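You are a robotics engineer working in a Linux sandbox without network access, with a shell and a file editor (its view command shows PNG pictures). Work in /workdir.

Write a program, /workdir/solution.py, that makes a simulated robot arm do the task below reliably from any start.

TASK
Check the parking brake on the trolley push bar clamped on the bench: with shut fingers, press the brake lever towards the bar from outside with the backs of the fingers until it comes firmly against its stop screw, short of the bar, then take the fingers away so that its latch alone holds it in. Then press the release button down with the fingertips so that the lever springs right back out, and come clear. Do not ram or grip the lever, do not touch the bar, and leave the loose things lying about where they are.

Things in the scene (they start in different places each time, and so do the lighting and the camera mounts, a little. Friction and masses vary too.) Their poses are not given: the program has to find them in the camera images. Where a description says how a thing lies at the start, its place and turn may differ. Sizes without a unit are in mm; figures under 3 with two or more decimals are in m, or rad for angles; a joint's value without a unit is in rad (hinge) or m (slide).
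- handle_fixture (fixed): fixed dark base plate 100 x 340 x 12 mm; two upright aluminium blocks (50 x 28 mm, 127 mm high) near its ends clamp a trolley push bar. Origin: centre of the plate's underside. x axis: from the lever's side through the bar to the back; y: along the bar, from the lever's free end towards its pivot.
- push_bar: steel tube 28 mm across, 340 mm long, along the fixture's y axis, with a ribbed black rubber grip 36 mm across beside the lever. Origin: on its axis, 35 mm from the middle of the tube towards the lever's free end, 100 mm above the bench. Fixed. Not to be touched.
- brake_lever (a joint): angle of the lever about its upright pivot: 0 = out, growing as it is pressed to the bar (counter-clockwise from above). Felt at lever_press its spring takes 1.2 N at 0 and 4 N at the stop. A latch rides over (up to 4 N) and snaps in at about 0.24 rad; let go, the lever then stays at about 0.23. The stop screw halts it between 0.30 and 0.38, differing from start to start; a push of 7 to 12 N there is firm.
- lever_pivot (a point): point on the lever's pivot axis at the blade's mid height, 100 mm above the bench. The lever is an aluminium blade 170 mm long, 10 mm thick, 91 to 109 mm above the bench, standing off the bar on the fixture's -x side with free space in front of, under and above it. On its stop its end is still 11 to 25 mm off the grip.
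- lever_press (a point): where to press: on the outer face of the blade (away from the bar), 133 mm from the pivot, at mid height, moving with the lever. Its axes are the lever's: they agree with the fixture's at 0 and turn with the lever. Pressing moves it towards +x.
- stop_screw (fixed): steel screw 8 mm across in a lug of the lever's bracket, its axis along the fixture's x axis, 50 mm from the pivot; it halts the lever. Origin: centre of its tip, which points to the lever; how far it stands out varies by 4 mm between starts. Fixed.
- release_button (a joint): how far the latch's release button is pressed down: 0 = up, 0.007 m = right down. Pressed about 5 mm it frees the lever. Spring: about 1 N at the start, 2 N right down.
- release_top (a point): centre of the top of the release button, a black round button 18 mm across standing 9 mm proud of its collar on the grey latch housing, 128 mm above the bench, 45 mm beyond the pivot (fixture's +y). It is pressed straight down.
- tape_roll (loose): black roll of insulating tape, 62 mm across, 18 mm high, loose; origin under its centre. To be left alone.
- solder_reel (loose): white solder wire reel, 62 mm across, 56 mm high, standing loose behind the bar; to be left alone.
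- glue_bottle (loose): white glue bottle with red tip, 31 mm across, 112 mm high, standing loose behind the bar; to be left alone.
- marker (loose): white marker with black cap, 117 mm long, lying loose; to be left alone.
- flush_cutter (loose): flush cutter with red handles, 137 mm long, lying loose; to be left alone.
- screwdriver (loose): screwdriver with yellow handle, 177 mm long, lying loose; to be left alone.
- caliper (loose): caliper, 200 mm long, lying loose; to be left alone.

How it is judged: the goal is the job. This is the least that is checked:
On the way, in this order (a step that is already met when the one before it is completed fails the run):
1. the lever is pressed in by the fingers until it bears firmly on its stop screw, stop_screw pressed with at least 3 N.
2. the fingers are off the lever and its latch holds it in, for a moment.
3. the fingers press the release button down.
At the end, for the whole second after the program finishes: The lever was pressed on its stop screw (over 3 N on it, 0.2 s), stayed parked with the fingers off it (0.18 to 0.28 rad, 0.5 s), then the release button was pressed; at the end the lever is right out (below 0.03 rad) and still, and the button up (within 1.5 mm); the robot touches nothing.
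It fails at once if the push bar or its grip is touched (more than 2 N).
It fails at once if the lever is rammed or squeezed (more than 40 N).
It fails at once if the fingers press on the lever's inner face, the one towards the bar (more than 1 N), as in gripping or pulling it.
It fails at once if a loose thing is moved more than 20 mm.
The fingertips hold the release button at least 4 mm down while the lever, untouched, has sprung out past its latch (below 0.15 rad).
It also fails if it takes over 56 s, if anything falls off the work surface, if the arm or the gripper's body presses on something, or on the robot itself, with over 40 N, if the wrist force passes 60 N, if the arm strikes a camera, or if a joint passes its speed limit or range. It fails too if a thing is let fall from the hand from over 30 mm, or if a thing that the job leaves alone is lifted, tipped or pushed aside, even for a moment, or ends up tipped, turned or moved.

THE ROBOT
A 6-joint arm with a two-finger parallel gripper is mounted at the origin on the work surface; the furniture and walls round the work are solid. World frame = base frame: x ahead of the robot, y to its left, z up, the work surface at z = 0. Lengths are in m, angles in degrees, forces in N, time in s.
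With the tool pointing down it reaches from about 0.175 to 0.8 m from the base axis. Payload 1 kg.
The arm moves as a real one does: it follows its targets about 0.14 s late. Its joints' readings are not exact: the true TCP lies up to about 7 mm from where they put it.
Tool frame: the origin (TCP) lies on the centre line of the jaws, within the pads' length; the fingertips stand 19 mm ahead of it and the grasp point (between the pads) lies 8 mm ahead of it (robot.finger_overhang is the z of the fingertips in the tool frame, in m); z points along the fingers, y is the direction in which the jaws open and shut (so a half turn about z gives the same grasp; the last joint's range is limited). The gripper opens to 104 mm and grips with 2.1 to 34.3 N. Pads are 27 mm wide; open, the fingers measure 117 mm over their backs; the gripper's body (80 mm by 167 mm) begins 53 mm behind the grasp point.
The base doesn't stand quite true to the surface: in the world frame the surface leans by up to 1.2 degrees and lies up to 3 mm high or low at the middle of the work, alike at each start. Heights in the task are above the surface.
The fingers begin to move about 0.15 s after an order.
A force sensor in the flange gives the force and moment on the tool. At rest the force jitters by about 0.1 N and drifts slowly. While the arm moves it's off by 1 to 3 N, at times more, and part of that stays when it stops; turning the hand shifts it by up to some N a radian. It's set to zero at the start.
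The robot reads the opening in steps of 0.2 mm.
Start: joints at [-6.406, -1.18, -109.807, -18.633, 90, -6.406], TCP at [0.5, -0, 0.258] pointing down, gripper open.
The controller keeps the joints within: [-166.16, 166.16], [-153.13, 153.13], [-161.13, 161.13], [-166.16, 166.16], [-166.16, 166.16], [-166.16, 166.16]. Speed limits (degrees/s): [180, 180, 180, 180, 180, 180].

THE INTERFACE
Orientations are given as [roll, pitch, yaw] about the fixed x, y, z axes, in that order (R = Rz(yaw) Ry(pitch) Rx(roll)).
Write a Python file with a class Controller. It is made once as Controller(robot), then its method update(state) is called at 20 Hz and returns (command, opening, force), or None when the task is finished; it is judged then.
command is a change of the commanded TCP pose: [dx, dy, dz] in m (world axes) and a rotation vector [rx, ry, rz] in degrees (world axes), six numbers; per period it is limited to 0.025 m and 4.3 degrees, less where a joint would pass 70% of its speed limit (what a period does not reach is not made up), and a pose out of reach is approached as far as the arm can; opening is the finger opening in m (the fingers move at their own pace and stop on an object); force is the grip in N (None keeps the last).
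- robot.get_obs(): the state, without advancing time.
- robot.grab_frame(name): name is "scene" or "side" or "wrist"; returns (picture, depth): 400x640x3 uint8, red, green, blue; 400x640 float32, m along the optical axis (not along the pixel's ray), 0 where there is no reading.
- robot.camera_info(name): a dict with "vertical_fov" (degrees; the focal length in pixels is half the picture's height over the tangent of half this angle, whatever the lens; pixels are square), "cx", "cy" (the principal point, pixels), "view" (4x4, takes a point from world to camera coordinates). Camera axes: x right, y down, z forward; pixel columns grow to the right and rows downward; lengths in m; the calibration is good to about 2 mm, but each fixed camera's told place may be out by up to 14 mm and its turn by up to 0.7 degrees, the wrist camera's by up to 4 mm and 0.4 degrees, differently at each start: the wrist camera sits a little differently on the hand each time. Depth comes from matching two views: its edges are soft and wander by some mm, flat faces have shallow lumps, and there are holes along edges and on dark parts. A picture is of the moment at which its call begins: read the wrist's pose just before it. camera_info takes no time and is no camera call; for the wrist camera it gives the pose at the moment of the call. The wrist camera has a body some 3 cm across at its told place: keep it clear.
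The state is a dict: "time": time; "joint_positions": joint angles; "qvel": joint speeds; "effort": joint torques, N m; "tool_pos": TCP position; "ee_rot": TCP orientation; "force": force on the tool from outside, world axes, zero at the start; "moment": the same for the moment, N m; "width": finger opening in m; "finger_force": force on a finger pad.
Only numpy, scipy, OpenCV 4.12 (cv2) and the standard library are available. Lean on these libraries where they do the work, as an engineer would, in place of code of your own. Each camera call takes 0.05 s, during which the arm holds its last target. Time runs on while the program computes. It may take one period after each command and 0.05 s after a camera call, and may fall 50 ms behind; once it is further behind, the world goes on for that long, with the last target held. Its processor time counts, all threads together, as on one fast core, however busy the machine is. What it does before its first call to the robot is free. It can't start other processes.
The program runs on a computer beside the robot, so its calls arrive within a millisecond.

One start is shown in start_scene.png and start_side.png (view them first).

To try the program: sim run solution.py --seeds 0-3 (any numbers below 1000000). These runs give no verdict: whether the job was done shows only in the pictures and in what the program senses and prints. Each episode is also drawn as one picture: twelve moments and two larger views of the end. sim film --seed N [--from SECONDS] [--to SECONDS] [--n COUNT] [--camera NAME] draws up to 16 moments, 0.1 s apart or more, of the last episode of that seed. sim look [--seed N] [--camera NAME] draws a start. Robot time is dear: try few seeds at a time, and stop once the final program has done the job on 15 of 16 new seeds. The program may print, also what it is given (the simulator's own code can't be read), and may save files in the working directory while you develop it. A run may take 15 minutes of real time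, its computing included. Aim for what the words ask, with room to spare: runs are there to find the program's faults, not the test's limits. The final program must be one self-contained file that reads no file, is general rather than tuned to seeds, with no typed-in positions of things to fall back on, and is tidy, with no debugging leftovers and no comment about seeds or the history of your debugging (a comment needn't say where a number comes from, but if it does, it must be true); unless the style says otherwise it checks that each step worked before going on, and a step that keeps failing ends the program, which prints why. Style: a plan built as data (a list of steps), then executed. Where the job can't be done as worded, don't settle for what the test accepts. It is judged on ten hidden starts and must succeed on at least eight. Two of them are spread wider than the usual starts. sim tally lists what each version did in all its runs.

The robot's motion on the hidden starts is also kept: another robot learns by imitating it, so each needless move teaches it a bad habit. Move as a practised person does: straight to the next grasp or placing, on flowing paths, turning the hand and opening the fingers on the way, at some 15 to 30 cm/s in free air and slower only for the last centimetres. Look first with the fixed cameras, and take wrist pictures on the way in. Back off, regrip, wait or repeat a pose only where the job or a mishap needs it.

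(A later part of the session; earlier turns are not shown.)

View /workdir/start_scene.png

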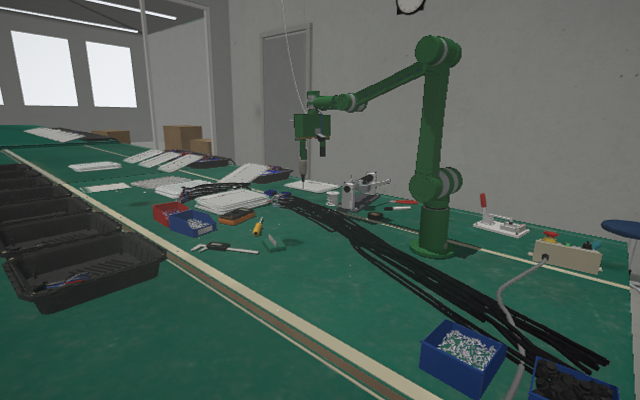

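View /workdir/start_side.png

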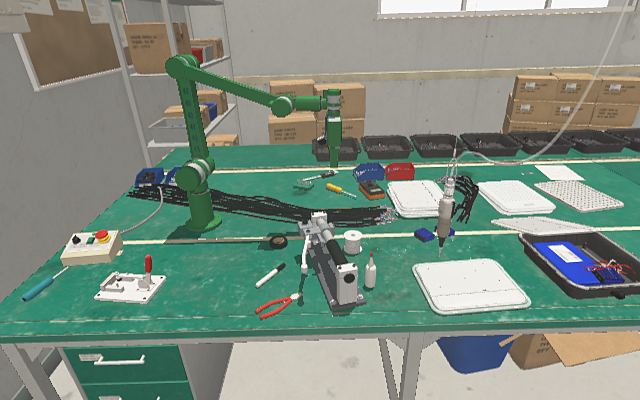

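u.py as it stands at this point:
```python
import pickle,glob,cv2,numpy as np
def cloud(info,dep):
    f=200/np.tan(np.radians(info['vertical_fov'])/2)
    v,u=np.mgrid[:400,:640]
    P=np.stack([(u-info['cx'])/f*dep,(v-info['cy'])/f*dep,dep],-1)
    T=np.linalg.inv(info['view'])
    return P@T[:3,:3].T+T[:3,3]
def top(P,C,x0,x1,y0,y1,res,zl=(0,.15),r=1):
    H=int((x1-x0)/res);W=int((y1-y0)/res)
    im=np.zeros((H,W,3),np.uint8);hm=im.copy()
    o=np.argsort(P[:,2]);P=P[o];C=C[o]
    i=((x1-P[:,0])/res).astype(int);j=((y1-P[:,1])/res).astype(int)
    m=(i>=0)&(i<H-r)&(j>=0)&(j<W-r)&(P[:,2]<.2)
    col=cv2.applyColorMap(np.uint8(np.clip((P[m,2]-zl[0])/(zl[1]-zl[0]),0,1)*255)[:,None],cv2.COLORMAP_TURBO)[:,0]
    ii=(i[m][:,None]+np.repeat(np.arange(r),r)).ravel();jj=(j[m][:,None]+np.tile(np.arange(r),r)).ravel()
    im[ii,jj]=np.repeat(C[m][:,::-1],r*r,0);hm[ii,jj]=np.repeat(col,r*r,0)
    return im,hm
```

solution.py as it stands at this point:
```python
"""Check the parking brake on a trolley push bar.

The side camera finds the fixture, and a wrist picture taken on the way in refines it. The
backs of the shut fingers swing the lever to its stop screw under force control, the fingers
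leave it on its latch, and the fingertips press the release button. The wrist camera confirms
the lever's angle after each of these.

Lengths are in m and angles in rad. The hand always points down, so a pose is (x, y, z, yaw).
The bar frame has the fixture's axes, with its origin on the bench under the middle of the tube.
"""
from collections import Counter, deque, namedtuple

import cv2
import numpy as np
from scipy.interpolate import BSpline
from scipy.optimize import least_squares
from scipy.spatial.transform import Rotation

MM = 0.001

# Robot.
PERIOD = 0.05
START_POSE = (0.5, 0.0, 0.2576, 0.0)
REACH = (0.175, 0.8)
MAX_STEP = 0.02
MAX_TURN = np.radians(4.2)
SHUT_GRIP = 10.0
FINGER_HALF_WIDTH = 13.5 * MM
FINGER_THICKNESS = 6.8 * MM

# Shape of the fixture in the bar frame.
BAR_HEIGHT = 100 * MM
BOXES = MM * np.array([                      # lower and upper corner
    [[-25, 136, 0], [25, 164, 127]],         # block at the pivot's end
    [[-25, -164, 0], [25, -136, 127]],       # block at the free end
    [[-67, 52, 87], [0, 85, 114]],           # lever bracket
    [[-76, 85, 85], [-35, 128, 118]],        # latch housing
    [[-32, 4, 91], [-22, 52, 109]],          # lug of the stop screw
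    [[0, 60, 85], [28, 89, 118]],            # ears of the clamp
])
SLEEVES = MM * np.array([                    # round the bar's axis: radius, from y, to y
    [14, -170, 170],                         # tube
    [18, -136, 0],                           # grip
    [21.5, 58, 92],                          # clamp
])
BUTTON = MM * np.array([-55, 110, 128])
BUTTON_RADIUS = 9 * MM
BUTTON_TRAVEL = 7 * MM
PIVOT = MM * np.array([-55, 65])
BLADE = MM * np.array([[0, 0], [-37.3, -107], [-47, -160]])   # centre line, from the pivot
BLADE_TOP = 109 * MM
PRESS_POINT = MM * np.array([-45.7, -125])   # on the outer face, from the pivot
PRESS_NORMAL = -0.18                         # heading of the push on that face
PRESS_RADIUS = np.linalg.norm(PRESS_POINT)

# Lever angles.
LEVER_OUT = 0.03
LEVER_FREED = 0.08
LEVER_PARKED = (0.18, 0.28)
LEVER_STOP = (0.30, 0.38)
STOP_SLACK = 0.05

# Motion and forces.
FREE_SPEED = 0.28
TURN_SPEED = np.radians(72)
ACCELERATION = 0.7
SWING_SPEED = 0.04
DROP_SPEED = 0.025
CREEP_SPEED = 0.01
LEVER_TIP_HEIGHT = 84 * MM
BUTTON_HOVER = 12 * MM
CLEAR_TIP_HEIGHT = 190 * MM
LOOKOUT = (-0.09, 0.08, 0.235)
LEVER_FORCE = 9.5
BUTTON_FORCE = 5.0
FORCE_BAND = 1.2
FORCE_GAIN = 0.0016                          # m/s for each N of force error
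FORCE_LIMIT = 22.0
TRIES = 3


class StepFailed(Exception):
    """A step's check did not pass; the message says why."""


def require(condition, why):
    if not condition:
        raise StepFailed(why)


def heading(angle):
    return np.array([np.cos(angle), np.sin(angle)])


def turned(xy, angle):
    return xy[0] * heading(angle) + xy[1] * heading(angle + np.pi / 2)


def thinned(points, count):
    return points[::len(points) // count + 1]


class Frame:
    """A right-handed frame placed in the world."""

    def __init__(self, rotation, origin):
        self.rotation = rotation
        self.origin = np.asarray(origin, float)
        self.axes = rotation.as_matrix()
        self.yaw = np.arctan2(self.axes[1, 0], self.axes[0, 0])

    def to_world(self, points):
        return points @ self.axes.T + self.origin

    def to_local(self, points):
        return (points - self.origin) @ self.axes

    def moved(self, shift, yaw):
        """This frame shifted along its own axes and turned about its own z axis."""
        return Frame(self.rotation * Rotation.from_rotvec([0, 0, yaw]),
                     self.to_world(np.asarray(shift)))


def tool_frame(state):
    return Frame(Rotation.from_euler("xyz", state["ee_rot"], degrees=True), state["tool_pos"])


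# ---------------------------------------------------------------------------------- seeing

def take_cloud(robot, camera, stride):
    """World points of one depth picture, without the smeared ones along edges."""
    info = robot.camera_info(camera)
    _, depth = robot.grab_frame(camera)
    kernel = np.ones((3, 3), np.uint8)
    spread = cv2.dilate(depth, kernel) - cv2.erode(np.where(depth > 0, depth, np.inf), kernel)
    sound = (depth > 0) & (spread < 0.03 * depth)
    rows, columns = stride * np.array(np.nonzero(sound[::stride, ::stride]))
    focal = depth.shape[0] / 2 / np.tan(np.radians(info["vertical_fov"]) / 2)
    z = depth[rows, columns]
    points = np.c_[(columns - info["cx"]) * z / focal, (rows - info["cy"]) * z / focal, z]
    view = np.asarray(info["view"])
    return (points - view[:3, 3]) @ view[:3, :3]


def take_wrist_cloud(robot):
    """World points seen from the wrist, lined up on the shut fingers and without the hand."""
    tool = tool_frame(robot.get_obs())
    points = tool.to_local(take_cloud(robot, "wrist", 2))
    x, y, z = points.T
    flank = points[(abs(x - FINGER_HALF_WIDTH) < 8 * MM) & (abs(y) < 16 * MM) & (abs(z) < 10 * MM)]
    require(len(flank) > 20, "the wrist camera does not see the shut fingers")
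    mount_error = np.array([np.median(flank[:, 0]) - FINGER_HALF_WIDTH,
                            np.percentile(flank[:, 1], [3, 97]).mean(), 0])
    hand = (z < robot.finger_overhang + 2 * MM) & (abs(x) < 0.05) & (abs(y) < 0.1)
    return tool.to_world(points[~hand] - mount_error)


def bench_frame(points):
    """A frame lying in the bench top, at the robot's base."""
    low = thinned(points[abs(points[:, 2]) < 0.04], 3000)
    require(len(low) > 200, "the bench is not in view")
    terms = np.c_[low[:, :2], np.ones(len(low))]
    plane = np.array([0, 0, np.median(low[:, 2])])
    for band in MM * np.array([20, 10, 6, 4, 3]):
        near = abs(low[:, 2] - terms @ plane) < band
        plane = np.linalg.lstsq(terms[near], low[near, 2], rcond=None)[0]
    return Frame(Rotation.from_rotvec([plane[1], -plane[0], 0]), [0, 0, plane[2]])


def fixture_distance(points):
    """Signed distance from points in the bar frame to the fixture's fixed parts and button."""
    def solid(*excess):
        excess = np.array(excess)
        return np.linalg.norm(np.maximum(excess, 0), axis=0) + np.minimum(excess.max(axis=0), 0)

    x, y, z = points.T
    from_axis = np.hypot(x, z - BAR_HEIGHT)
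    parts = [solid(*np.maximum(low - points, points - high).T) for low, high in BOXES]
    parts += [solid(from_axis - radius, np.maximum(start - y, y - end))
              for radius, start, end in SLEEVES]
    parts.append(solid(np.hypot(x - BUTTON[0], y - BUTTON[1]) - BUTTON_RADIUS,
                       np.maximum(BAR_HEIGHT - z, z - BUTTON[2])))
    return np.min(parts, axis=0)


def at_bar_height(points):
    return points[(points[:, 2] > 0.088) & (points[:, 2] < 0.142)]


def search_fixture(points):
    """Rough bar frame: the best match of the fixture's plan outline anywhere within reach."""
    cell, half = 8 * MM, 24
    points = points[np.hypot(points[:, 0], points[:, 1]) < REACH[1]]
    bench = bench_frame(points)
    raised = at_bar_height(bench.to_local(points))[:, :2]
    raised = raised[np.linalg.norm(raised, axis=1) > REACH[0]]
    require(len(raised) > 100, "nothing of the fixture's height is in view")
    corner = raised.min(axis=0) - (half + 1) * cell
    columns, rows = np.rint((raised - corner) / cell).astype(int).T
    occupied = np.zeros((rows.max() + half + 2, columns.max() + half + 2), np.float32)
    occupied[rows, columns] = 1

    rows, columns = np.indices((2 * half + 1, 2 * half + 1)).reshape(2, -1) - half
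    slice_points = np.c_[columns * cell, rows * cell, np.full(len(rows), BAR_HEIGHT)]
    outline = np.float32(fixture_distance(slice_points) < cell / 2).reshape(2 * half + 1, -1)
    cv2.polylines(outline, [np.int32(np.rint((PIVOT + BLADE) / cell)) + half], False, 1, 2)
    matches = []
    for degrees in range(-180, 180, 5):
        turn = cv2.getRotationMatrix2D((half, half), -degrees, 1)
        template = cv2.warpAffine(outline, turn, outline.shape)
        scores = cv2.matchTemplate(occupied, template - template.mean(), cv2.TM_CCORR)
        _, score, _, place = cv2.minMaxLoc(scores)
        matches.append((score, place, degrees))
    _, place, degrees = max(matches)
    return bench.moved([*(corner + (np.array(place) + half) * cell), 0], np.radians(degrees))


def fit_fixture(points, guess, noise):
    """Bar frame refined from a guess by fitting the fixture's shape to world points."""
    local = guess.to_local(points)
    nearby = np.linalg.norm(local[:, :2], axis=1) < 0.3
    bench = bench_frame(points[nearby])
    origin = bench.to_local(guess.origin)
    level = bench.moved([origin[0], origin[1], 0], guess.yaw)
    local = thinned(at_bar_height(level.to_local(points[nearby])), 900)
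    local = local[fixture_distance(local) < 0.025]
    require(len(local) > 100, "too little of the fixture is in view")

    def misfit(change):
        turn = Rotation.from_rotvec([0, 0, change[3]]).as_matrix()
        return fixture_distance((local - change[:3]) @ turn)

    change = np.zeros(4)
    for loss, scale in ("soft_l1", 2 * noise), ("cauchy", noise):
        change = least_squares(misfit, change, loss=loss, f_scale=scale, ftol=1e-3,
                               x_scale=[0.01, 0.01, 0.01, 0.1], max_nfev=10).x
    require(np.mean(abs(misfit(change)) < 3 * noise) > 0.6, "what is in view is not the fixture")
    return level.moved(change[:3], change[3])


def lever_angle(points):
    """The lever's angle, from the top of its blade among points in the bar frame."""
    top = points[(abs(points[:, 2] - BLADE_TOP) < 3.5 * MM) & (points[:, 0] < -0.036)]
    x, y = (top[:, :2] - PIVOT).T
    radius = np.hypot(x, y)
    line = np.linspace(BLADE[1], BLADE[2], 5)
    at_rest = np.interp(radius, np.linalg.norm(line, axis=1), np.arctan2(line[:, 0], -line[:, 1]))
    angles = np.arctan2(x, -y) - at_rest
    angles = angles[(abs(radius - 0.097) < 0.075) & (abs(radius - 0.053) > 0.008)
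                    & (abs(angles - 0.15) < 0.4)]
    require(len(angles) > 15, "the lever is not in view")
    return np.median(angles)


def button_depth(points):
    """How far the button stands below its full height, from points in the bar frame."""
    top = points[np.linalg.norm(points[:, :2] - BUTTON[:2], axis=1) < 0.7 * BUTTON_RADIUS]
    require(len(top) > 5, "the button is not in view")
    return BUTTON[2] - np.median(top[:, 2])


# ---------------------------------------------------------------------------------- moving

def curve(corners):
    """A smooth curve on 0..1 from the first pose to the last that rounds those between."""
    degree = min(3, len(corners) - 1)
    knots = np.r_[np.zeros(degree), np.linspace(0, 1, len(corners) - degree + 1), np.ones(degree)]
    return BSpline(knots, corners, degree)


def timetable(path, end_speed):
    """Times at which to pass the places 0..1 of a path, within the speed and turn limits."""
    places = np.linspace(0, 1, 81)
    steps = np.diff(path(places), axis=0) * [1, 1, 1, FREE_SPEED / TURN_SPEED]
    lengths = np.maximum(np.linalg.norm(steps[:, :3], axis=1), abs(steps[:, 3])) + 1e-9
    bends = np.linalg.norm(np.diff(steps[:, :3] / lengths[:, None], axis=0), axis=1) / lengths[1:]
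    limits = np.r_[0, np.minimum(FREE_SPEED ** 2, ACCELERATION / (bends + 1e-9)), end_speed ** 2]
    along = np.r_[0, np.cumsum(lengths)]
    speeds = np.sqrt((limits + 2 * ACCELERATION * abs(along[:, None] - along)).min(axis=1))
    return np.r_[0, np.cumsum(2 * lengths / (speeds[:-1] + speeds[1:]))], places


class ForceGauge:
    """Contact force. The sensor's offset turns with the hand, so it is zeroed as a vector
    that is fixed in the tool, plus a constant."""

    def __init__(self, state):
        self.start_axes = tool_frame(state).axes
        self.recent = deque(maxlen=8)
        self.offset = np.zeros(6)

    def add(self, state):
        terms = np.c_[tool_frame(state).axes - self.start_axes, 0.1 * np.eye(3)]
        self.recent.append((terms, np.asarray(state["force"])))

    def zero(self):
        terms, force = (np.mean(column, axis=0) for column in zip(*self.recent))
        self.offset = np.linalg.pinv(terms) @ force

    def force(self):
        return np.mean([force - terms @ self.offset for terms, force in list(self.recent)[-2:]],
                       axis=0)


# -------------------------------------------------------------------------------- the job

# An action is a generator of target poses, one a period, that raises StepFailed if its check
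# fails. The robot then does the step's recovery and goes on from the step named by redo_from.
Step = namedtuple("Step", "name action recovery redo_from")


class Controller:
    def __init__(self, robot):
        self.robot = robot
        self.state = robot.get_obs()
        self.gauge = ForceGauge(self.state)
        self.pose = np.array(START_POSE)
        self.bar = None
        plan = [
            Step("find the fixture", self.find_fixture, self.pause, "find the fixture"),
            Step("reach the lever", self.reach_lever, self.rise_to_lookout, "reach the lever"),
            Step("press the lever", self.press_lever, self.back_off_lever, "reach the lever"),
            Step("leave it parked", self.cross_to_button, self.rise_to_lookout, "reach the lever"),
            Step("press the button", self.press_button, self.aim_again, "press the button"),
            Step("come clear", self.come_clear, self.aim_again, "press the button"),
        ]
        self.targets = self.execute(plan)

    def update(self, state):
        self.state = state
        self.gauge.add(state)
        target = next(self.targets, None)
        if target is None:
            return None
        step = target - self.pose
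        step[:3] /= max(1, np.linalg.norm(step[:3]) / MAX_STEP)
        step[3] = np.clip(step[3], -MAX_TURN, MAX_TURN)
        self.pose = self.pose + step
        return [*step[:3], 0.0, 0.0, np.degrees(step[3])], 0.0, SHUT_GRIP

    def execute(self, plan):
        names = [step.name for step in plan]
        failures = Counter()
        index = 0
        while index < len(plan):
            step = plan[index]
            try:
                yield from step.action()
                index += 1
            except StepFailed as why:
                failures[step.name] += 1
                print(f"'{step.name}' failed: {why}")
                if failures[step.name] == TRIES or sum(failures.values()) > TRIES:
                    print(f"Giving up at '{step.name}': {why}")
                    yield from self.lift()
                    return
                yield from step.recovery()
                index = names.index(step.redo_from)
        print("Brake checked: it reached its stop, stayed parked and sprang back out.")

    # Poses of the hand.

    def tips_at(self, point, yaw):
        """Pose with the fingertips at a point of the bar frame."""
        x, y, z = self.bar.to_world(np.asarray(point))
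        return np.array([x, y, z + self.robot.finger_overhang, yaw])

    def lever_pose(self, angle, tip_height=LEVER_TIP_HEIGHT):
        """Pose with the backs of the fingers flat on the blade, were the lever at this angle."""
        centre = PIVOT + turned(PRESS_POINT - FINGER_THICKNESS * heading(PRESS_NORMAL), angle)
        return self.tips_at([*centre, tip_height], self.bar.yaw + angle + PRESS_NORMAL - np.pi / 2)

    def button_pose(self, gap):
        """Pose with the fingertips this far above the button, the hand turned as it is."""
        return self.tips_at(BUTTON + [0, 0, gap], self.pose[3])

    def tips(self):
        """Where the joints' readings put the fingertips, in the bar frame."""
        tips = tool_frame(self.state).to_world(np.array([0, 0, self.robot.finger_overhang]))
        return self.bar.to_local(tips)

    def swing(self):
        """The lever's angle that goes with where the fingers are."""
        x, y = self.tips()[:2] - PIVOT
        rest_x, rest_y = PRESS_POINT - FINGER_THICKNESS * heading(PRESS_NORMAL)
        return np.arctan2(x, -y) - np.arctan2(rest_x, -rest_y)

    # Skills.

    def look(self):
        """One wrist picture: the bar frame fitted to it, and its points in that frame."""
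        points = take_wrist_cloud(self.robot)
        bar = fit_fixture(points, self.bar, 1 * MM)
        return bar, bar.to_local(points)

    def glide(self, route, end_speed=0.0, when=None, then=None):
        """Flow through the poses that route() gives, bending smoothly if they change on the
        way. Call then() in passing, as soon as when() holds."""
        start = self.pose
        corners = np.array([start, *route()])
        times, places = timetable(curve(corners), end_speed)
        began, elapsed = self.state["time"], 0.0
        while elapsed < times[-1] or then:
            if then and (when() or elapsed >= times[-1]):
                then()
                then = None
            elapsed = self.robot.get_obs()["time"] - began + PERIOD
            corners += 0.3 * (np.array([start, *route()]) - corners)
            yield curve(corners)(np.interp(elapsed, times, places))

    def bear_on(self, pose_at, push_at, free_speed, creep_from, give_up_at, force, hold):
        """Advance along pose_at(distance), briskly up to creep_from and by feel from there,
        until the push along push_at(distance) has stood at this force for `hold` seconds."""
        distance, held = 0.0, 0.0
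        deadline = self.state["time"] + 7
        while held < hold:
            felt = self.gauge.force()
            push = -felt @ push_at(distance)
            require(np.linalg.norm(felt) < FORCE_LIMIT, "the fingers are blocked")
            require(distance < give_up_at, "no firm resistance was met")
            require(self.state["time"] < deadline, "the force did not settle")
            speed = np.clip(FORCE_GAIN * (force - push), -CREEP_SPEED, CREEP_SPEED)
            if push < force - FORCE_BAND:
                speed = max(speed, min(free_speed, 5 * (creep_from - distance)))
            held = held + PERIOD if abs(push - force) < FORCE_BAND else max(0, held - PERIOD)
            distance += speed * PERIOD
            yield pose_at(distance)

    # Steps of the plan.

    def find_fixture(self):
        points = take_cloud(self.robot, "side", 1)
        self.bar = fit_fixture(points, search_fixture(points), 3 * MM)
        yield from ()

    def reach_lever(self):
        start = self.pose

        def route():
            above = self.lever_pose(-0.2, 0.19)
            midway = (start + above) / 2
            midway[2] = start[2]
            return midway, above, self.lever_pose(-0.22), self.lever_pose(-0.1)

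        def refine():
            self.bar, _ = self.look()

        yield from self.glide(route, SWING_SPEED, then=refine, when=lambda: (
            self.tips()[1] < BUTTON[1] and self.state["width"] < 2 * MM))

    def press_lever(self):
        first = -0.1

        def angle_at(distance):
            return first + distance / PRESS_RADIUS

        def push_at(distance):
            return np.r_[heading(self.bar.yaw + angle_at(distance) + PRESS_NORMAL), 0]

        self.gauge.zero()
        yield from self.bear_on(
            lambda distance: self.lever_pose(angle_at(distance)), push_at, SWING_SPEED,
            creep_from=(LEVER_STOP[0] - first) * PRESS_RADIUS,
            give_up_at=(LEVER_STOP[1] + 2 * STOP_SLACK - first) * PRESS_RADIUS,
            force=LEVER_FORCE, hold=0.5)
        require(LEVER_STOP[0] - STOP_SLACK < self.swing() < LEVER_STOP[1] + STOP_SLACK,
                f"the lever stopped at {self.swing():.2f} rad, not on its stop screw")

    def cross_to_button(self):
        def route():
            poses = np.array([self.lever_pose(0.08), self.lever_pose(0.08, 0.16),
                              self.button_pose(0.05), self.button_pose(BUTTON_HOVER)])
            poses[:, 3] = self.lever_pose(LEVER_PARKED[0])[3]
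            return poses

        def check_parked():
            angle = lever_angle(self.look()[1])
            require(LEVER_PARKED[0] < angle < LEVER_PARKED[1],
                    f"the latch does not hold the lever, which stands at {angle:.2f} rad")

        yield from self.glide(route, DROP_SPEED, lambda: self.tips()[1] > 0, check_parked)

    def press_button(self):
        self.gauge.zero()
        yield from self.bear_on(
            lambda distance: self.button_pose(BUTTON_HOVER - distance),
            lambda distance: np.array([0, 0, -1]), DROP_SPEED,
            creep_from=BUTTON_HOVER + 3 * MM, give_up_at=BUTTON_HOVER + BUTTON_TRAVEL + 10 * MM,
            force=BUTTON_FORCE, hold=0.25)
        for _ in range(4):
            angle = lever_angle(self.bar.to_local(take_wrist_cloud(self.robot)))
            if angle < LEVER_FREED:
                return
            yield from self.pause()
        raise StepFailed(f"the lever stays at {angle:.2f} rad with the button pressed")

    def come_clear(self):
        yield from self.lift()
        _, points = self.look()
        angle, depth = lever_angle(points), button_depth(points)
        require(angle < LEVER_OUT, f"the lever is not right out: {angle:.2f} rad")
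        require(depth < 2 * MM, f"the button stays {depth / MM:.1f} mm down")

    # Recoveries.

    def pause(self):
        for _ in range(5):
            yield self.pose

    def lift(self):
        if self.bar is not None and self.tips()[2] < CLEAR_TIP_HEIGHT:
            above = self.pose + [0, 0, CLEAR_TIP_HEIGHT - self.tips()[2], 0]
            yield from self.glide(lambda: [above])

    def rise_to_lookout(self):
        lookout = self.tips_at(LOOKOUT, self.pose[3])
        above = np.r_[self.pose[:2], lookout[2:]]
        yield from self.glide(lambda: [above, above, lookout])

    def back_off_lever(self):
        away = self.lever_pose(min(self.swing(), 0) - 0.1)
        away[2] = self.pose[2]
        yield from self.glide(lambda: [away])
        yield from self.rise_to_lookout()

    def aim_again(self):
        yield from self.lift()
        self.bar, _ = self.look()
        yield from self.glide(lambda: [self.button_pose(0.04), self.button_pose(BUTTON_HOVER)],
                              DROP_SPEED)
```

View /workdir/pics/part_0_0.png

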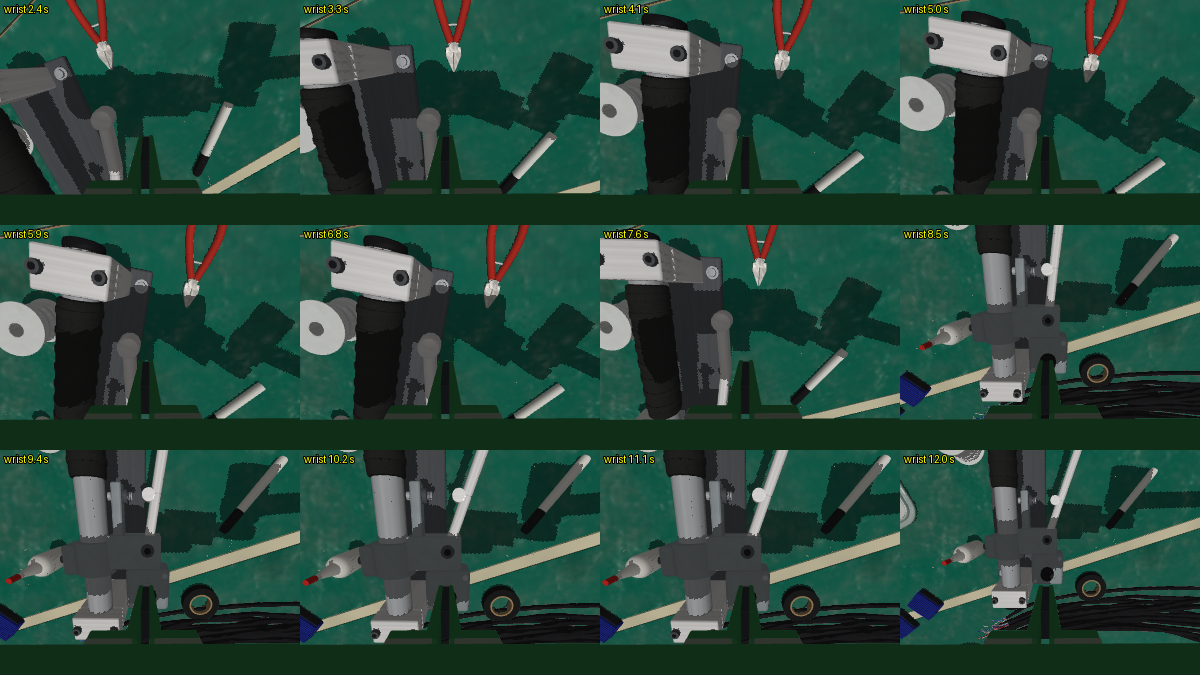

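```bash
cd /workdir; python3 - <<'E'
s=open('solution.py').read()
def rep(a,b):
    global s
    assert s.count(a)==1,a
    s=s.replace(a,b)
def between(a,b,new):
    global s
    i=s.index(a);j=s.index(b,i);s=s[:i]+new+s[j:]
rep("np.radians(72)","np.radians(76)")
rep("CREEP_SPEED = 0.01\n","CREEP_SPEED = 0.0065\nTRIM_SPEED = 0.002\nLEVER_STANDOFF = -0.1                        # lever angle at which the swing begins\n")
between("LEVER_FORCE = 9.5","FORCE_LIMIT","LEVER_FORCE = (8.0, 11.5)                    # N\nBUTTON_FORCE = (4.0, 9.0)\n")
rep("FORCE_LIMIT = 22.0","FORCE_LIMIT = 28.0")
rep("""        return self.tips_at([*centre, tip_height], self.bar.yaw + angle + PRESS_NORMAL - np.pi / 2)
""","""        yaw = self.bar.yaw + max(angle, 0) + PRESS_NORMAL - np.pi / 2
        return self.tips_at([*centre, tip_height], yaw)
""")
between("    def bear_on(","    # Steps of the plan.",'''    def bear_on(self, pose_at, push_at, speed, marks, force, hold):
        """Advance along pose_at(distance) until the push along push_at(distance) has stayed
        within the force band for `hold` seconds. The marks are the distances at which contact
        is expected, from which a hard stop may come, and at which to give up."""
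        contact, first_stop, too_far = marks
        low, high = force
        distance, held = 0.0, 0.0
        deadline = self.state["time"] + 8
        while held < hold:
            if distance < contact:
                self.gauge.zero()
            felt = self.gauge.force()
            push = -felt @ push_at(distance)
            require(np.linalg.norm(felt) < FORCE_LIMIT, "the fingers are blocked")
            require(distance < too_far, "no firm resistance was met")
            require(self.state["time"] < deadline, "the force did not settle")
            if push < low:
                creep = np.interp(push, [low - 2.5, low - 1], [CREEP_SPEED, TRIM_SPEED])
                distance += PERIOD * max(creep, min(speed, 6 * (first_stop - distance)))
            elif push > high:
                distance -= PERIOD * TRIM_SPEED
            held = held + PERIOD if low <= push <= high else max(0, held - PERIOD)
            yield pose_at(distance)

''')
rep("self.lever_pose(-0.22), self.lever_pose(-0.1)","self.lever_pose(-0.22), self.lever_pose(LEVER_STANDOFF)")
between("    def press_lever(","        for _ in range(4):",'''    def press_lever(self):
        def angle_at(distance):
            return LEVER_STANDOFF + distance / PRESS_RADIUS

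        def push_at(distance):
            return np.r_[heading(self.bar.yaw + angle_at(distance) + PRESS_NORMAL), 0]

        angles = np.array([0, LEVER_STOP[0], LEVER_STOP[1] + 2 * STOP_SLACK])
        yield from self.bear_on(lambda distance: self.lever_pose(angle_at(distance)), push_at,
                                SWING_SPEED, (angles - LEVER_STANDOFF) * PRESS_RADIUS,
                                LEVER_FORCE, hold=0.45)
        require(LEVER_STOP[0] - STOP_SLACK < self.swing() < LEVER_STOP[1] + STOP_SLACK,
                f"the lever stopped at {self.swing():.2f} rad, not on its stop screw")

    def cross_to_button(self):
        poses = np.array([self.lever_pose(0.06), self.lever_pose(0.06, 0.16),
                          self.button_pose(0.05), self.button_pose(BUTTON_HOVER)])
        poses[:, 3] = self.pose[3]
        yield from self.glide(lambda: poses, DROP_SPEED)
        angle = lever_angle(self.look()[1])
        require(LEVER_PARKED[0] < angle < LEVER_PARKED[1],
                f"the latch does not hold the lever, which stands at {angle:.2f} rad")

    def press_button(self):
        depths = np.array([-2 * MM, BUTTON_TRAVEL - 2 * MM, BUTTON_TRAVEL + 10 * MM])
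        yield from self.bear_on(lambda distance: self.button_pose(BUTTON_HOVER - distance),
                                lambda distance: np.array([0, 0, -1]),
                                DROP_SPEED, BUTTON_HOVER + depths, BUTTON_FORCE, hold=0.25)
''')
open('solution.py','w').write(s)
E
cat > sum.py <<'E'
import pickle,sys,numpy as np,glob,os
import matplotlib
E
python3 -c "import matplotlib" ; cat > sum.py <<'E'
import pickle,sys,numpy as np,glob,os,cv2
np.set_printoptions(suppress=True,linewidth=220)
ims=[]
for f in sorted(glob.glob('d/r_*'),key=os.path.getmtime):
    fr,log=pickle.load(open(f,'rb'))
    t=np.array([l['st']['time'] for l in log]);ff=2*np.array([l['st']['finger_force'] for l in log]);step=np.array([l['step'] for l in log]);sw=np.array([l['swing'] for l in log]);tp=np.array([l['tips'] for l in log])*1e3
    F=np.array([l['F']@l['bar'][0] for l in log])
    L=step=='press_lever';B=step=='press_button';c=ff>0
    i0=np.argmax(L&c);i1=np.nonzero(L)[0][-1];b0=np.argmax(B&c);b1=np.nonzero(B)[0][-1]
    off=np.nonzero(c[:b0])[0][-1]
    stray=(c&~L&~B&(step!='come_clear')&(np.arange(len(t))>i1+14)).sum()+c[:np.argmax(L)].sum()
    print(f[4:-4],'yaw %5.1f'%np.degrees(log[-1]['bar'][2]),'T %.1f'%t[-1],'touch %.3f stop %.3f'%(sw[i0],sw[i1]),'peak %.1f end %.1f (est %.1f) t>7 %.2f'%(ff[L].max(),ff[i1],-F[i1,0],.05*(ff[:off]>7).sum()),'off %.3f for %.2fs'%(sw[off],t[b0]-t[off]),'| btn z %.1f->%.1f xy'%(tp[b0,2],tp[b1,2]),tp[b1,:2].round(1),'peak %.1f end %.1f t>3 %.2f'%(ff[B].max(),ff[b1],.05*(ff[b0:]>3).sum()),'stray',stray)
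    im=np.full((220,800,3),255,np.uint8);X=lambda t:t*60;Y=lambda f:190-f*11
    for v in(0,7,12):cv2.line(im,(0,Y(v)),(800,Y(v)),(200,200,200))
    for v in range(14):cv2.line(im,(X(v),0),(X(v),220),(230,230,230))
    for y,col in((np.where(L,-F[:,0],np.where(B,F[:,2],0)),(255,100,0)),(ff,(0,0,255)),(np.where(L,sw*30,0),(0,160,0))):cv2.polylines(im,[np.int32(np.c_[X(t),Y(y)])],False,col,1,cv2.LINE_AA)
    cv2.putText(im,f[4:-4],(5,15),0,.5,(0,0,0));ims.append(im)
if len(ims)%2:ims.append(ims[0]*0)
cv2.imwrite('a.png',np.vstack([np.hstack(ims[k:k+2]) for k in range(0,len(ims),2)]))
E
mkdir -p old; mv d/r_* old; cat solution.py tail.py > dev.py; sim run dev.py --seeds 1-4; python3 sum.py
```

View /workdir/a.png

```text
seed 1: ran (10.7 s)
  peaks (forces smoothed over 0.04 s; joint_speed as a share of its limit): {'wrist_N': 12.16, 'joint_speed': 0.28}
  printed:
     0.00 find_fixture     tips [ 32.  216.6 244.7] swing 3.021 F [0. 0. 0.] bar [ 0.5177 -0.2139 -0.0101] 14.3
     1.80 reach_lever      tips [-126.9  -49.8   91.4] swing -0.159 F [-9.4  1.6  0.1] bar [ 0.511  -0.2077 -0.0057] 15.5
     5.65 press_lever      tips [-59.  -69.9  84. ] swing 0.370 F [-9.4 -1.4  7.9] bar [ 0.511  -0.2077 -0.0057] 15.5
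       lever 0.234
     7.10 cross_to_button  tips [-53.8 110.6 145.6] swing 3.516 F [ 0.4  0.1 -0.3] bar [ 0.511  -0.2077 -0.0057] 15.5
       lever 0.005
     8.70 press_button     tips [-54.8 109.9 121.8] swing 3.537 F [-6.3  2.8  8. ] bar [ 0.511  -0.2077 -0.0057] 15.5
       lever 0.005
       button -0.6
     9.35 come_clear       tips [-56.4 111.2 180.3] swing -2.710 F [ 0.4  0.  -0. ] bar [ 0.511  -0.2077 -0.0057] 15.5
    Brake checked: it reached its stop, stayed parked and sprang back out.
    d/r_0.5110_-0.2077.pkl
seed 2: ran (11.2 s)
  peaks (forces smoothed over 0.04 s; joint_speed as a share of its limit): {'wrist_N': 16.07, 'joint_speed': 0.34}
  printed:
     0.00 find_fixture     tips [-101.5  214.2  236.2] swing -2.439 F [0. 0. 0.] bar [ 0.556  -0.2241 -0.0035] -11.3
     2.05 reach_lever      tips [-126.1  -50.4   91.7] swing -0.152 F [-4.4 -0.6 -0.4] bar [ 0.5438 -0.2405 -0.007 ] -11.6
     6.40 press_lever      tips [-62.1 -69.6  83.8] swing 0.348 F [-10.3   0.7   9.3] bar [ 0.5438 -0.2405 -0.007 ] -11.6
       lever 0.228
     7.80 cross_to_button  tips [-55.2 110.5 148.3] swing -2.736 F [ 0.2 -0.   0.2] bar [ 0.5438 -0.2405 -0.007 ] -11.6
       lever -0.011
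     9.20 press_button     tips [-54.7 110.  122.8] swing 3.536 F [-5.9  2.3  7.2] bar [ 0.5438 -0.2405 -0.007 ] -11.6
       lever 0.008
       button -0.6
     9.85 come_clear       tips [-56.9 109.9 180.2] swing -2.700 F [ 0.3 -0.3 -0.9] bar [ 0.5438 -0.2405 -0.007 ] -11.6
    Brake checked: it reached its stop, stayed parked and sprang back out.
    d/r_0.5438_-0.2405.pkl
seed 3: ran (9.8 s)
  peaks (forces smoothed over 0.04 s; joint_speed as a share of its limit): {'wrist_N': 15.12, 'joint_speed': 0.3}
  printed:
     0.00 find_fixture     tips [-75.7 305.6 250.1] swing -2.655 F [0. 0. 0.] bar [ 0.5102 -0.3127 -0.0136] -11.5
     2.10 reach_lever      tips [-126.2  -50.5   89.1] swing -0.152 F [-2.  -3.4 -0.8] bar [ 0.5018 -0.3144 -0.0051] -11.1
     4.55 press_lever      tips [-67.9 -69.4  84. ] swing 0.305 F [-11.1   4.7   9.4] bar [ 0.5018 -0.3144 -0.0051] -11.1
       lever 0.231
     5.95 cross_to_button  tips [-54.8 110.4 146.5] swing 3.538 F [ 0.1  0.4 -0.1] bar [ 0.5018 -0.3144 -0.0051] -11.1
       lever -0.002
     7.80 press_button     tips [-54.8 109.9 120.1] swing 3.537 F [-6.2  3.1  7.6] bar [ 0.5018 -0.3144 -0.0051] -11.1
       lever 0.005
       button -0.6
     8.45 come_clear       tips [-56.6 110.7 179.4] swing -2.705 F [-0.2 -0.9  0.2] bar [ 0.5018 -0.3144 -0.0051] -11.1
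    Brake checked: it reached its stop, stayed parked and sprang back out.
    d/r_0.5018_-0.3144.pkl
seed 4: ran (10.6 s)
  peaks (forces smoothed over 0.04 s; joint_speed as a share of its limit): {'wrist_N': 15.62, 'joint_speed': 0.32}
  printed:
     0.00 find_fixture     tips [-15.6 206.9 239.3] swing 3.271 F [0. 0. 0.] bar [ 0.5286 -0.1988 -0.0066] 5.2
     1.85 reach_lever      tips [-126.7  -49.9   92.9] swing -0.158 F [ 2.6  7.1 -0.4] bar [ 0.5323 -0.1963 -0.0089] 5.2
     5.20 press_lever      tips [-62.  -69.9  84.1] swing 0.348 F [-11.3   1.6  10.6] bar [ 0.5323 -0.1963 -0.0089] 5.2
       lever 0.229
     6.60 cross_to_button  tips [-54.9 109.7 148. ] swing 3.541 F [0.9 0.2 0. ] bar [ 0.5323 -0.1963 -0.0089] 5.2
       lever 0.010
     8.60 press_button     tips [-54.7 110.  124.8] swing 3.536 F [-4.8  1.5  7.7] bar [ 0.5323 -0.1963 -0.0089] 5.2
       lever 0.004
       button -0.4
     9.25 come_clear       tips [-56.6 110.8 182.4] swing -2.705 F [-0.3 -0.2  0.1] bar [ 0.5323 -0.1963 -0.0089] 5.2
    Brake checked: it reached its stop, stayed parked and sprang back out.
    d/r_0.5323_-0.1963.pkl
seed 1 drawn, picture: /workdir/pics/film_14_1.png
seed 2 drawn, picture: /workdir/pics/film_14_2.png
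seed 3 drawn, picture: /workdir/pics/film_14_3.png
seed 4 drawn, picture: /workdir/pics/film_14_4.png
4 run
0.5018_-0.3144 yaw -11.1 T 8.4 touch -0.005 stop 0.305 peak 11.7 end 11.7 (est 11.9) t>7 0.80 off 0.232 for 1.80s | btn z 127.2->120.1 xy [-54.8 109.9] peak 7.8 end 7.8 t>3 0.60 stray 0
0.5110_-0.2077 yaw  15.5 T 9.3 touch -0.005 stop 0.370 peak 9.3 end 9.3 (est 9.5) t>7 0.75 off 0.212 for 1.70s | btn z 128.6->121.8 xy [-54.8 109.9] peak 7.9 end 7.9 t>3 0.45 stray 0
0.5323_-0.1963 yaw   5.2 T 9.2 touch -0.005 stop 0.348 peak 11.1 end 11.1 (est 11.3) t>7 0.75 off 0.227 for 1.55s | btn z 132.1->124.8 xy [-54.7 110. ] peak 10.1 end 8.2 t>3 1.30 stray 0
0.5438_-0.2405 yaw -11.6 T 9.8 touch -0.004 stop 0.348 peak 12.9 end 10.8 (est 10.3) t>7 1.75 off 0.217 for 1.65s | btn z 129.8->122.8 xy [-54.7 110. ] peak 7.6 end 7.6 t>3 0.50 stray 0
Traceback (most recent call last):
  File "<string>", line 1, in <module>
    import matplotlib
ModuleNotFoundError: No module named 'matplotlib'
```

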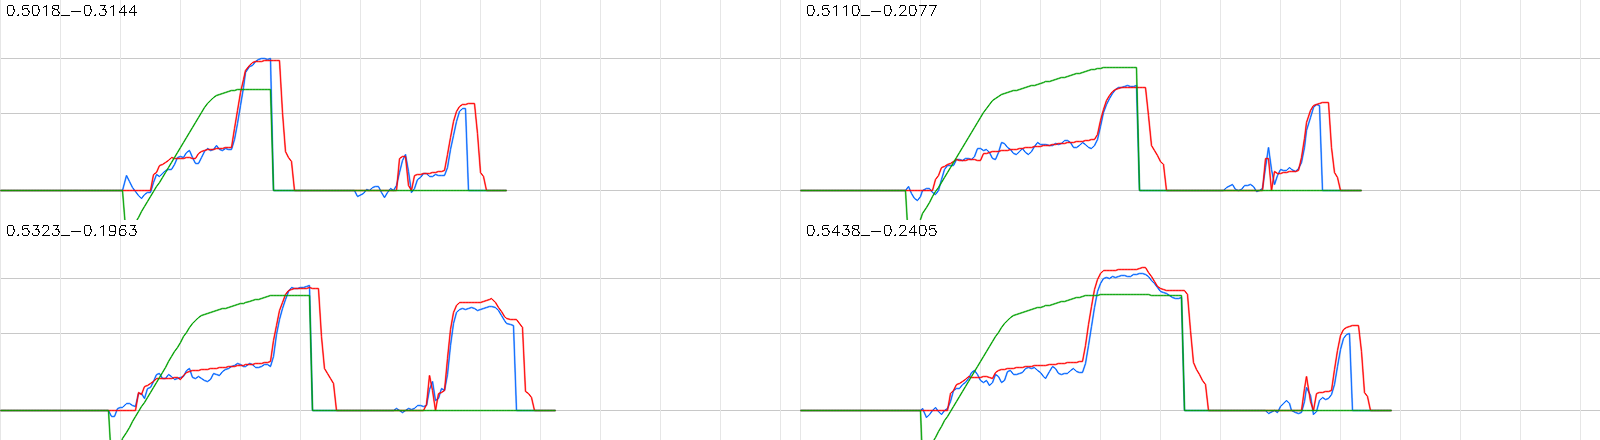

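```bash
cd /workdir; cat > z.py <<'E'
from u import *
import solution as S
class Rb:
    finger_overhang=.019
    def __init__(s,f): s.f=f
    def camera_info(s,n): return s.f[2]
    def grab_frame(s,n): return s.f[3:]
    def get_obs(s): return s.f[1]
for f in sorted(glob.glob('d/r_*')+glob.glob('old/r_*')):
    fr,log=pickle.load(open(f,'rb'))
    zc=[l['tips'][2] for l in log if l['step']=='press_button'][-1]*1e3-121
    print(f,'true %.1f'%zc)
    for w in fr[1:]:
        p=S.tool_frame(w[1]).to_local(S.take_cloud(Rb(w),'wrist',2))*1e3;x,y,z=p.T
        fl=p[(abs(x-13.5)<8)&(abs(y)<16)&(abs(z)<10)];ex=np.median(fl[:,0])-13.5;ey=np.percentile(fl[:,1],[3,97]).mean()
        q=p[(abs(x-13.5-ex)<2)&(abs(y-ey)<8)&(z<30)&(z>0)]
        sh=p[(abs(x-13.5-ex)<3)&(abs(abs(y-ey)-18)<5)&(z<-30)]
        bd=p[(x>20)&(abs(y-ey)<40)&(z<-30)]
        print('   ex %.1f ey %.1f  tip max %.1f p95 %.1f | shoulder n %d %.1f | body n %d x %.1f z %.1f'%(ex,ey,q[:,2].max(),np.percentile(q[:,2],95),len(sh),np.percentile(sh[:,2],97),len(bd),np.median(bd[:,0]),np.percentile(bd[:,2],99)))
E
python3 z.py
```

```text
d/r_0.5018_-0.3144.pkl true -0.9
Traceback (most recent call last):
  File "/workdir/z.py", line 19, in <module>
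    print('   ex %.1f ey %.1f  tip max %.1f p95 %.1f | shoulder n %d %.1f | body n %d x %.1f z %.1f'%(ex,ey,q[:,2].max(),np.percentile(q[:,2],95),len(sh),np.percentile(sh[:,2],97),len(bd),np.median(bd[:,0]),np.percentile(bd[:,2],99)))
                                                                                                                                                          ~~~~~~~~~~~~~^^^^^^^^^^^^
IndexError: index -1 is out of bounds for axis 0 with size 0
```

```bash
cd /workdir; sed -i "s/^        print('   ex.*/        print('   ex %.1f ey %.1f  tip max %.1f p95 %.1f  low p1 %.1f'%(ex,ey,q[:,2].max(),np.percentile(q[:,2],95),np.percentile(p[(abs(x-13.5-ex)<3)\&(abs(y-ey)<8)\&(z<30)][:,2],1)))/" z.py; python3 z.py
```

```text
d/r_0.5018_-0.3144.pkl true -0.9
   ex 0.1 ey 1.3  tip max 11.6 p95 10.5  low p1 -44.9
   ex 0.1 ey 1.4  tip max 12.4 p95 12.3  low p1 -45.4
   ex 0.0 ey 1.5  tip max 22.9 p95 22.2  low p1 -45.0
   ex 0.1 ey 1.8  tip max 11.3 p95 10.1  low p1 -45.2
d/r_0.5110_-0.2077.pkl true 0.8
   ex -1.9 ey -1.5  tip max 13.0 p95 12.1  low p1 -43.9
   ex -1.9 ey -1.6  tip max 13.4 p95 12.0  low p1 -43.5
   ex -1.9 ey -1.2  tip max 23.6 p95 23.2  low p1 -44.3
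   ex -2.0 ey -1.4  tip max 15.2 p95 12.6  low p1 -44.6
d/r_0.5323_-0.1963.pkl true 3.8
   ex 0.5 ey 1.1  tip max 15.2 p95 14.7  low p1 -39.7
   ex 0.3 ey 1.6  tip max 15.3 p95 13.7  low p1 -39.5
   ex 0.4 ey 1.6  tip max 27.4 p95 26.6  low p1 -39.7
   ex 0.4 ey 1.4  tip max 16.5 p95 14.9  low p1 -39.7
d/r_0.5438_-0.2405.pkl true 1.8
   ex -3.5 ey 1.6  tip max 13.5 p95 13.1  low p1 -43.0
   ex -3.4 ey 1.8  tip max 16.1 p95 14.2  low p1 -42.8
   ex -3.4 ey 1.8  tip max 25.0 p95 24.5  low p1 -42.9
   ex -3.5 ey 1.9  tip max 15.2 p95 13.3  low p1 -42.9
old/r_0.5341_-0.2786.pkl true -0.2
   ex -2.4 ey 2.3  tip max 12.1 p95 10.8  low p1 -44.2
   ex -2.5 ey 2.3  tip max 13.8 p95 12.6  low p1 -44.9
   ex -2.4 ey 2.6  tip max 23.3 p95 22.6  low p1 -44.5
   ex -2.4 ey 2.7  tip max 13.5 p95 12.0  low p1 -45.2
```

```bash
cd /workdir; python3 - <<'E'
s=open('solution.py').read()
def rep(a,b):
    global s
    assert s.count(a)==1,a
    s=s.replace(a,b)
def between(a,b,new):
    global s
    i=s.index(a);j=s.index(b,i) if b else len(s);s=s[:i]+new+s[j:]
rep("FINGER_THICKNESS = 6.8 * MM\n","FINGER_THICKNESS = 6.8 * MM\nFINGER_ROOT = -44.5 * MM                     # tool z at which the fingers leave the body\n")
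rep("SHUT_GRIP =","WRIST_RANGE = np.radians(150)\nSHUT_GRIP =")
between("    flank = points[","def bench_frame",'''    flank = points[(abs(x - FINGER_HALF_WIDTH) < 8 * MM) & (abs(y) < 16 * MM) & (z < 10 * MM)]
    middle = flank[flank[:, 2] > -10 * MM]
    require(len(middle) > 20, "the wrist camera does not see the shut fingers")
    side, centre = np.median(middle[:, 0]), np.percentile(middle[:, 1], [3, 97]).mean()
    face = flank[(abs(flank[:, 0] - side) < 3 * MM) & (abs(flank[:, 1] - centre) < 8 * MM)]
    points -= [side - FINGER_HALF_WIDTH, centre, np.percentile(face[:, 2], 1) - FINGER_ROOT]
    hand = np.all(abs(points[:, :2]) < [0.05, 0.1], axis=1) & (points[:, 2] < robot.finger_overhang)
    return tool.to_world(points[~hand])


''')
rep("CREEP_SPEED = 0.0065","CREEP_SPEED = 0.0053")
rep("LEVER_FORCE = (8.0, 11.5) ","LEVER_FORCE = (7.8, 11.7) ")
rep("BUTTON_FORCE = (4.0, 9.0)","BUTTON_FORCE = (4.0, 10.0)")
rep("angles = np.array([0, LEVER_STOP[0], ","angles = np.array([0, LEVER_STOP[0] - 0.01, ")
rep("BUTTON_TRAVEL - 2 * MM, BUTTON_TRAVEL + 10","BUTTON_TRAVEL - 2 * MM, BUTTON_TRAVEL + 6")
rep("require(depth < 2 * MM","require(depth < 1.5 * MM")
between("# An action is a generator","class Controller",'''# An action is a generator of target poses, one a period, that raises StepFailed if its check
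# fails. The hand then gets away by the escape, and does the steps in redo before a new try.
Step = namedtuple("Step", "name action escape redo")


''')
between("        plan = [","    def update",'''        self.targets = self.execute(self.plan())

    def plan(self):
        find = Step("find the fixture", self.find_fixture, self.pause, [])
        reach = Step("reach the lever", self.reach_lever, self.rise_to_lookout, [])
        press = Step("press the lever", self.press_lever, self.back_off_lever, [reach])
        park = Step("leave it parked", self.cross_to_button, self.rise_to_lookout, [reach, press])
        aim = Step("aim at the button again", self.aim_again, self.lift, [])
        release = Step("press the button", self.press_button, self.lift, [aim])
        clear = Step("come clear", self.come_clear, self.lift, [aim, release])
        return [find, reach, press, park, release, clear]

''')
between("        names = [step.name","        print(\"Brake checked",'''        failures = 0
        while plan:
            step, *plan = plan
            try:
                yield from step.action()
            except StepFailed as why:
                print(f"'{step.name}' failed: {why}")
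                yield from step.escape()
                failures += 1
                if failures > RETRIES:
                    print(f"Giving up at '{step.name}': {why}")
                    return
                plan = [*step.redo, step, *plan]
''')
rep("TRIES = 3","RETRIES = 3")
rep("Counter, deque","deque")
rep("""3 * MM)
        yield from ()
""","""3 * MM)
        x, y, _, yaw = self.lever_pose(0)
        require(abs(np.arctan2(y, x) - yaw) < WRIST_RANGE, "the wrist cannot turn to the lever")
        yield from ()
""")
rep("""self.state["width"] < 2 * MM))
""","""self.state["width"] < 2 * MM))
        require(np.linalg.norm(self.state["tool_pos"] - route()[-1][:3]) < 0.025,
                "the hand did not arrive beside the lever")
""")
between("    # Recoveries.",None,'''    def aim_again(self):
        self.bar, _ = self.look()
        yield from self.glide(lambda: [self.button_pose(0.04), self.button_pose(BUTTON_HOVER)],
                              DROP_SPEED)

    # Ways of getting clear.

    def pause(self):
        for _ in range(5):
            yield self.pose

    def lift(self):
        above = np.r_[self.pose[:2], self.button_pose(CLEARANCE)[2:]]
        yield from self.glide(lambda: [above])

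    def rise_to_lookout(self):
        lookout = self.tips_at(LOOKOUT, self.pose[3])
        above = np.r_[self.pose[:2], lookout[2:]]
        yield from self.glide(lambda: [above, above, lookout])

    def back_off_lever(self):
        away = self.lever_pose(min(self.swing(), 0) + LEVER_STANDOFF)
        yield from self.glide(lambda: [away])
        yield from self.rise_to_lookout()
''')
rep("CLEAR_TIP_HEIGHT = 190 * MM","CLEARANCE = 62 * MM                          # above the button, at the end")
rep("LOOKOUT = (-0.09, 0.08, 0.235)","LOOKOUT = (-0.09, 0.08, 0.235)               # fingertips in the bar frame, for a second look")
open('solution.py','w').write(s)
E
cat > fault.py <<'E'

_C=Controller
class Controller(_C):
    def wrap(s,n,f):
        g=_C.wrap(s,n,f); left=[n in ('press_lever','cross_to_button','press_button')]
        def h():
            yield from g()
            if left[0]:
                left[0]=False; raise StepFailed('injected')
        return h
E
cat > margin.py <<'E'
from u import *
import solution as S
src=open('solution.py').read().replace("    _, place, degrees = max(matches)\n","    _, place, degrees = max(matches)\n    print('score %.0f rival %.0f'%(_,max(m[0] for m in matches if abs(m[2]-degrees)>30)),end=' ')\n").replace("    require(np.mean(abs(misfit","    print('n',len(local),'inl %.2f'%np.mean(abs(misfit(change)) < 3 * noise),end=' | ')\n    require(np.mean(abs(misfit")
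G={};exec(src,G)
class Rb:
    finger_overhang=.019
    def __init__(s,f): s.f=f
    def camera_info(s,n): return s.f[2]
    def grab_frame(s,n): return s.f[3:]
    def get_obs(s): return s.f[1]
for f in sorted(glob.glob('d/r_*')+glob.glob('old/r_*')):
    fr,log=pickle.load(open(f,'rb'))
    P=G['take_cloud'](Rb(fr[0]),'side',1);b=G['fit_fixture'](P,G['search_fixture'](P),.003)
    for w in fr[1:3]+fr[-1:]:b=G['fit_fixture'](G['take_wrist_cloud'](Rb(w)),b,.001)
    print()
E
python3 margin.py; mv d/r_* old; cat solution.py tail.py fault.py > devf.py; sim run devf.py --seeds 5; python3 sum.py
```

```text
score 206 rival 124 n 507 inl 0.98 | n 715 inl 0.88 | n 796 inl 0.89 | n 800 inl 0.90 | 
score 200 rival 117 n 453 inl 0.99 | n 726 inl 0.91 | n 806 inl 0.88 | n 810 inl 0.90 | 
score 191 rival 114 n 434 inl 0.97 | n 694 inl 0.90 | n 779 inl 0.89 | n 781 inl 0.90 | 
score 206 rival 122 n 428 inl 0.98 | n 674 inl 0.89 | n 779 inl 0.89 | n 792 inl 0.91 | 
score 204 rival 116 n 484 inl 0.99 | n 699 inl 0.88 | n 683 inl 0.96 | n 802 inl 0.91 | 
seed 5: ran (26.25 s)
  peaks (forces smoothed over 0.04 s; joint_speed as a share of its limit): {'wrist_N': 12.66, 'joint_speed': 0.31}
  printed:
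     0.00 find_fixture     tips [  7.9 281.2 225.8] swing 3.259 F [0. 0. 0.] bar [ 0.5166 -0.2751  0.0062] 5.6
     1.90 reach_lever      tips [-127.4  -49.5   92.1] swing -0.164 F [ 5.7 -3.3 -0.5] bar [ 0.5221 -0.272  -0.0052] 3.8
     4.90 press_lever      tips [-66.7 -69.5  84.1] swing 0.313 F [-9.8  1.5  8.3] bar [ 0.5221 -0.272  -0.0052] 3.8
    'press the lever' failed: injected
     8.25 reach_lever      tips [-127.8  -51.    91.6] swing -0.160 F [ 0.1  0.9 -0.6] bar [ 0.522  -0.2716 -0.0054] 4.1
    11.20 press_lever      tips [-67.1 -69.6  83.8] swing 0.310 F [-9.3 -0.7  2.1] bar [ 0.522  -0.2716 -0.0054] 4.1
       lever 0.230
    12.60 cross_to_button  tips [-53.1 109.8 148.6] swing 3.501 F [-0.1 -0.5 -0.1] bar [ 0.522  -0.2716 -0.0054] 4.1
    'leave it parked' failed: injected
    14.85 reach_lever      tips [-127.2  -50.4   91.6] swing -0.159 F [-0.2 -1.5  0.2] bar [ 0.5221 -0.2719 -0.005 ] 3.9
    17.85 press_lever      tips [-67.  -69.3  83.6] swing 0.311 F [-10.6   3.3   5.2] bar [ 0.5221 -0.2719 -0.005 ] 3.9
       lever 0.232
    19.25 cross_to_button  tips [-53.6 109.2 148.3] swing 3.510 F [ 0.6 -0.1  0.7] bar [ 0.5221 -0.2719 -0.005 ] 3.9
       lever -0.004
    21.15 press_button     tips [-54.8 109.9 120.4] swing 3.537 F [-5.9  2.3  7.4] bar [ 0.5221 -0.2719 -0.005 ] 3.9
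    'press the button' failed: injected
       lever 0.002
    24.25 press_button     tips [-54.8 109.7 120. ] swing 3.538 F [-5.8  1.4  7.3] bar [ 0.5217 -0.2714 -0.0046] 4.1
       lever 0.004
       button -0.5
    24.90 come_clear       tips [-56.3 112.  179.8] swing -2.713 F [ 0.3 -1.   0.3] bar [ 0.5217 -0.2714 -0.0046] 4.1
    Brake checked: it reached its stop, stayed parked and sprang back out.
    d/r_0.5217_-0.2714.pkl
seed 5 drawn, picture: /workdir/pics/film_15_5.png
1 run
0.5217_-0.2714 yaw   4.1 T 24.9 touch 0.009 stop 0.311 peak 9.7 end 9.7 (est 10.3) t>7 2.20 off 0.215 for 1.75s | btn z 127.3->120.0 xy [-54.8 109.7] peak 7.6 end 7.6 t>3 0.95 stray 0
```

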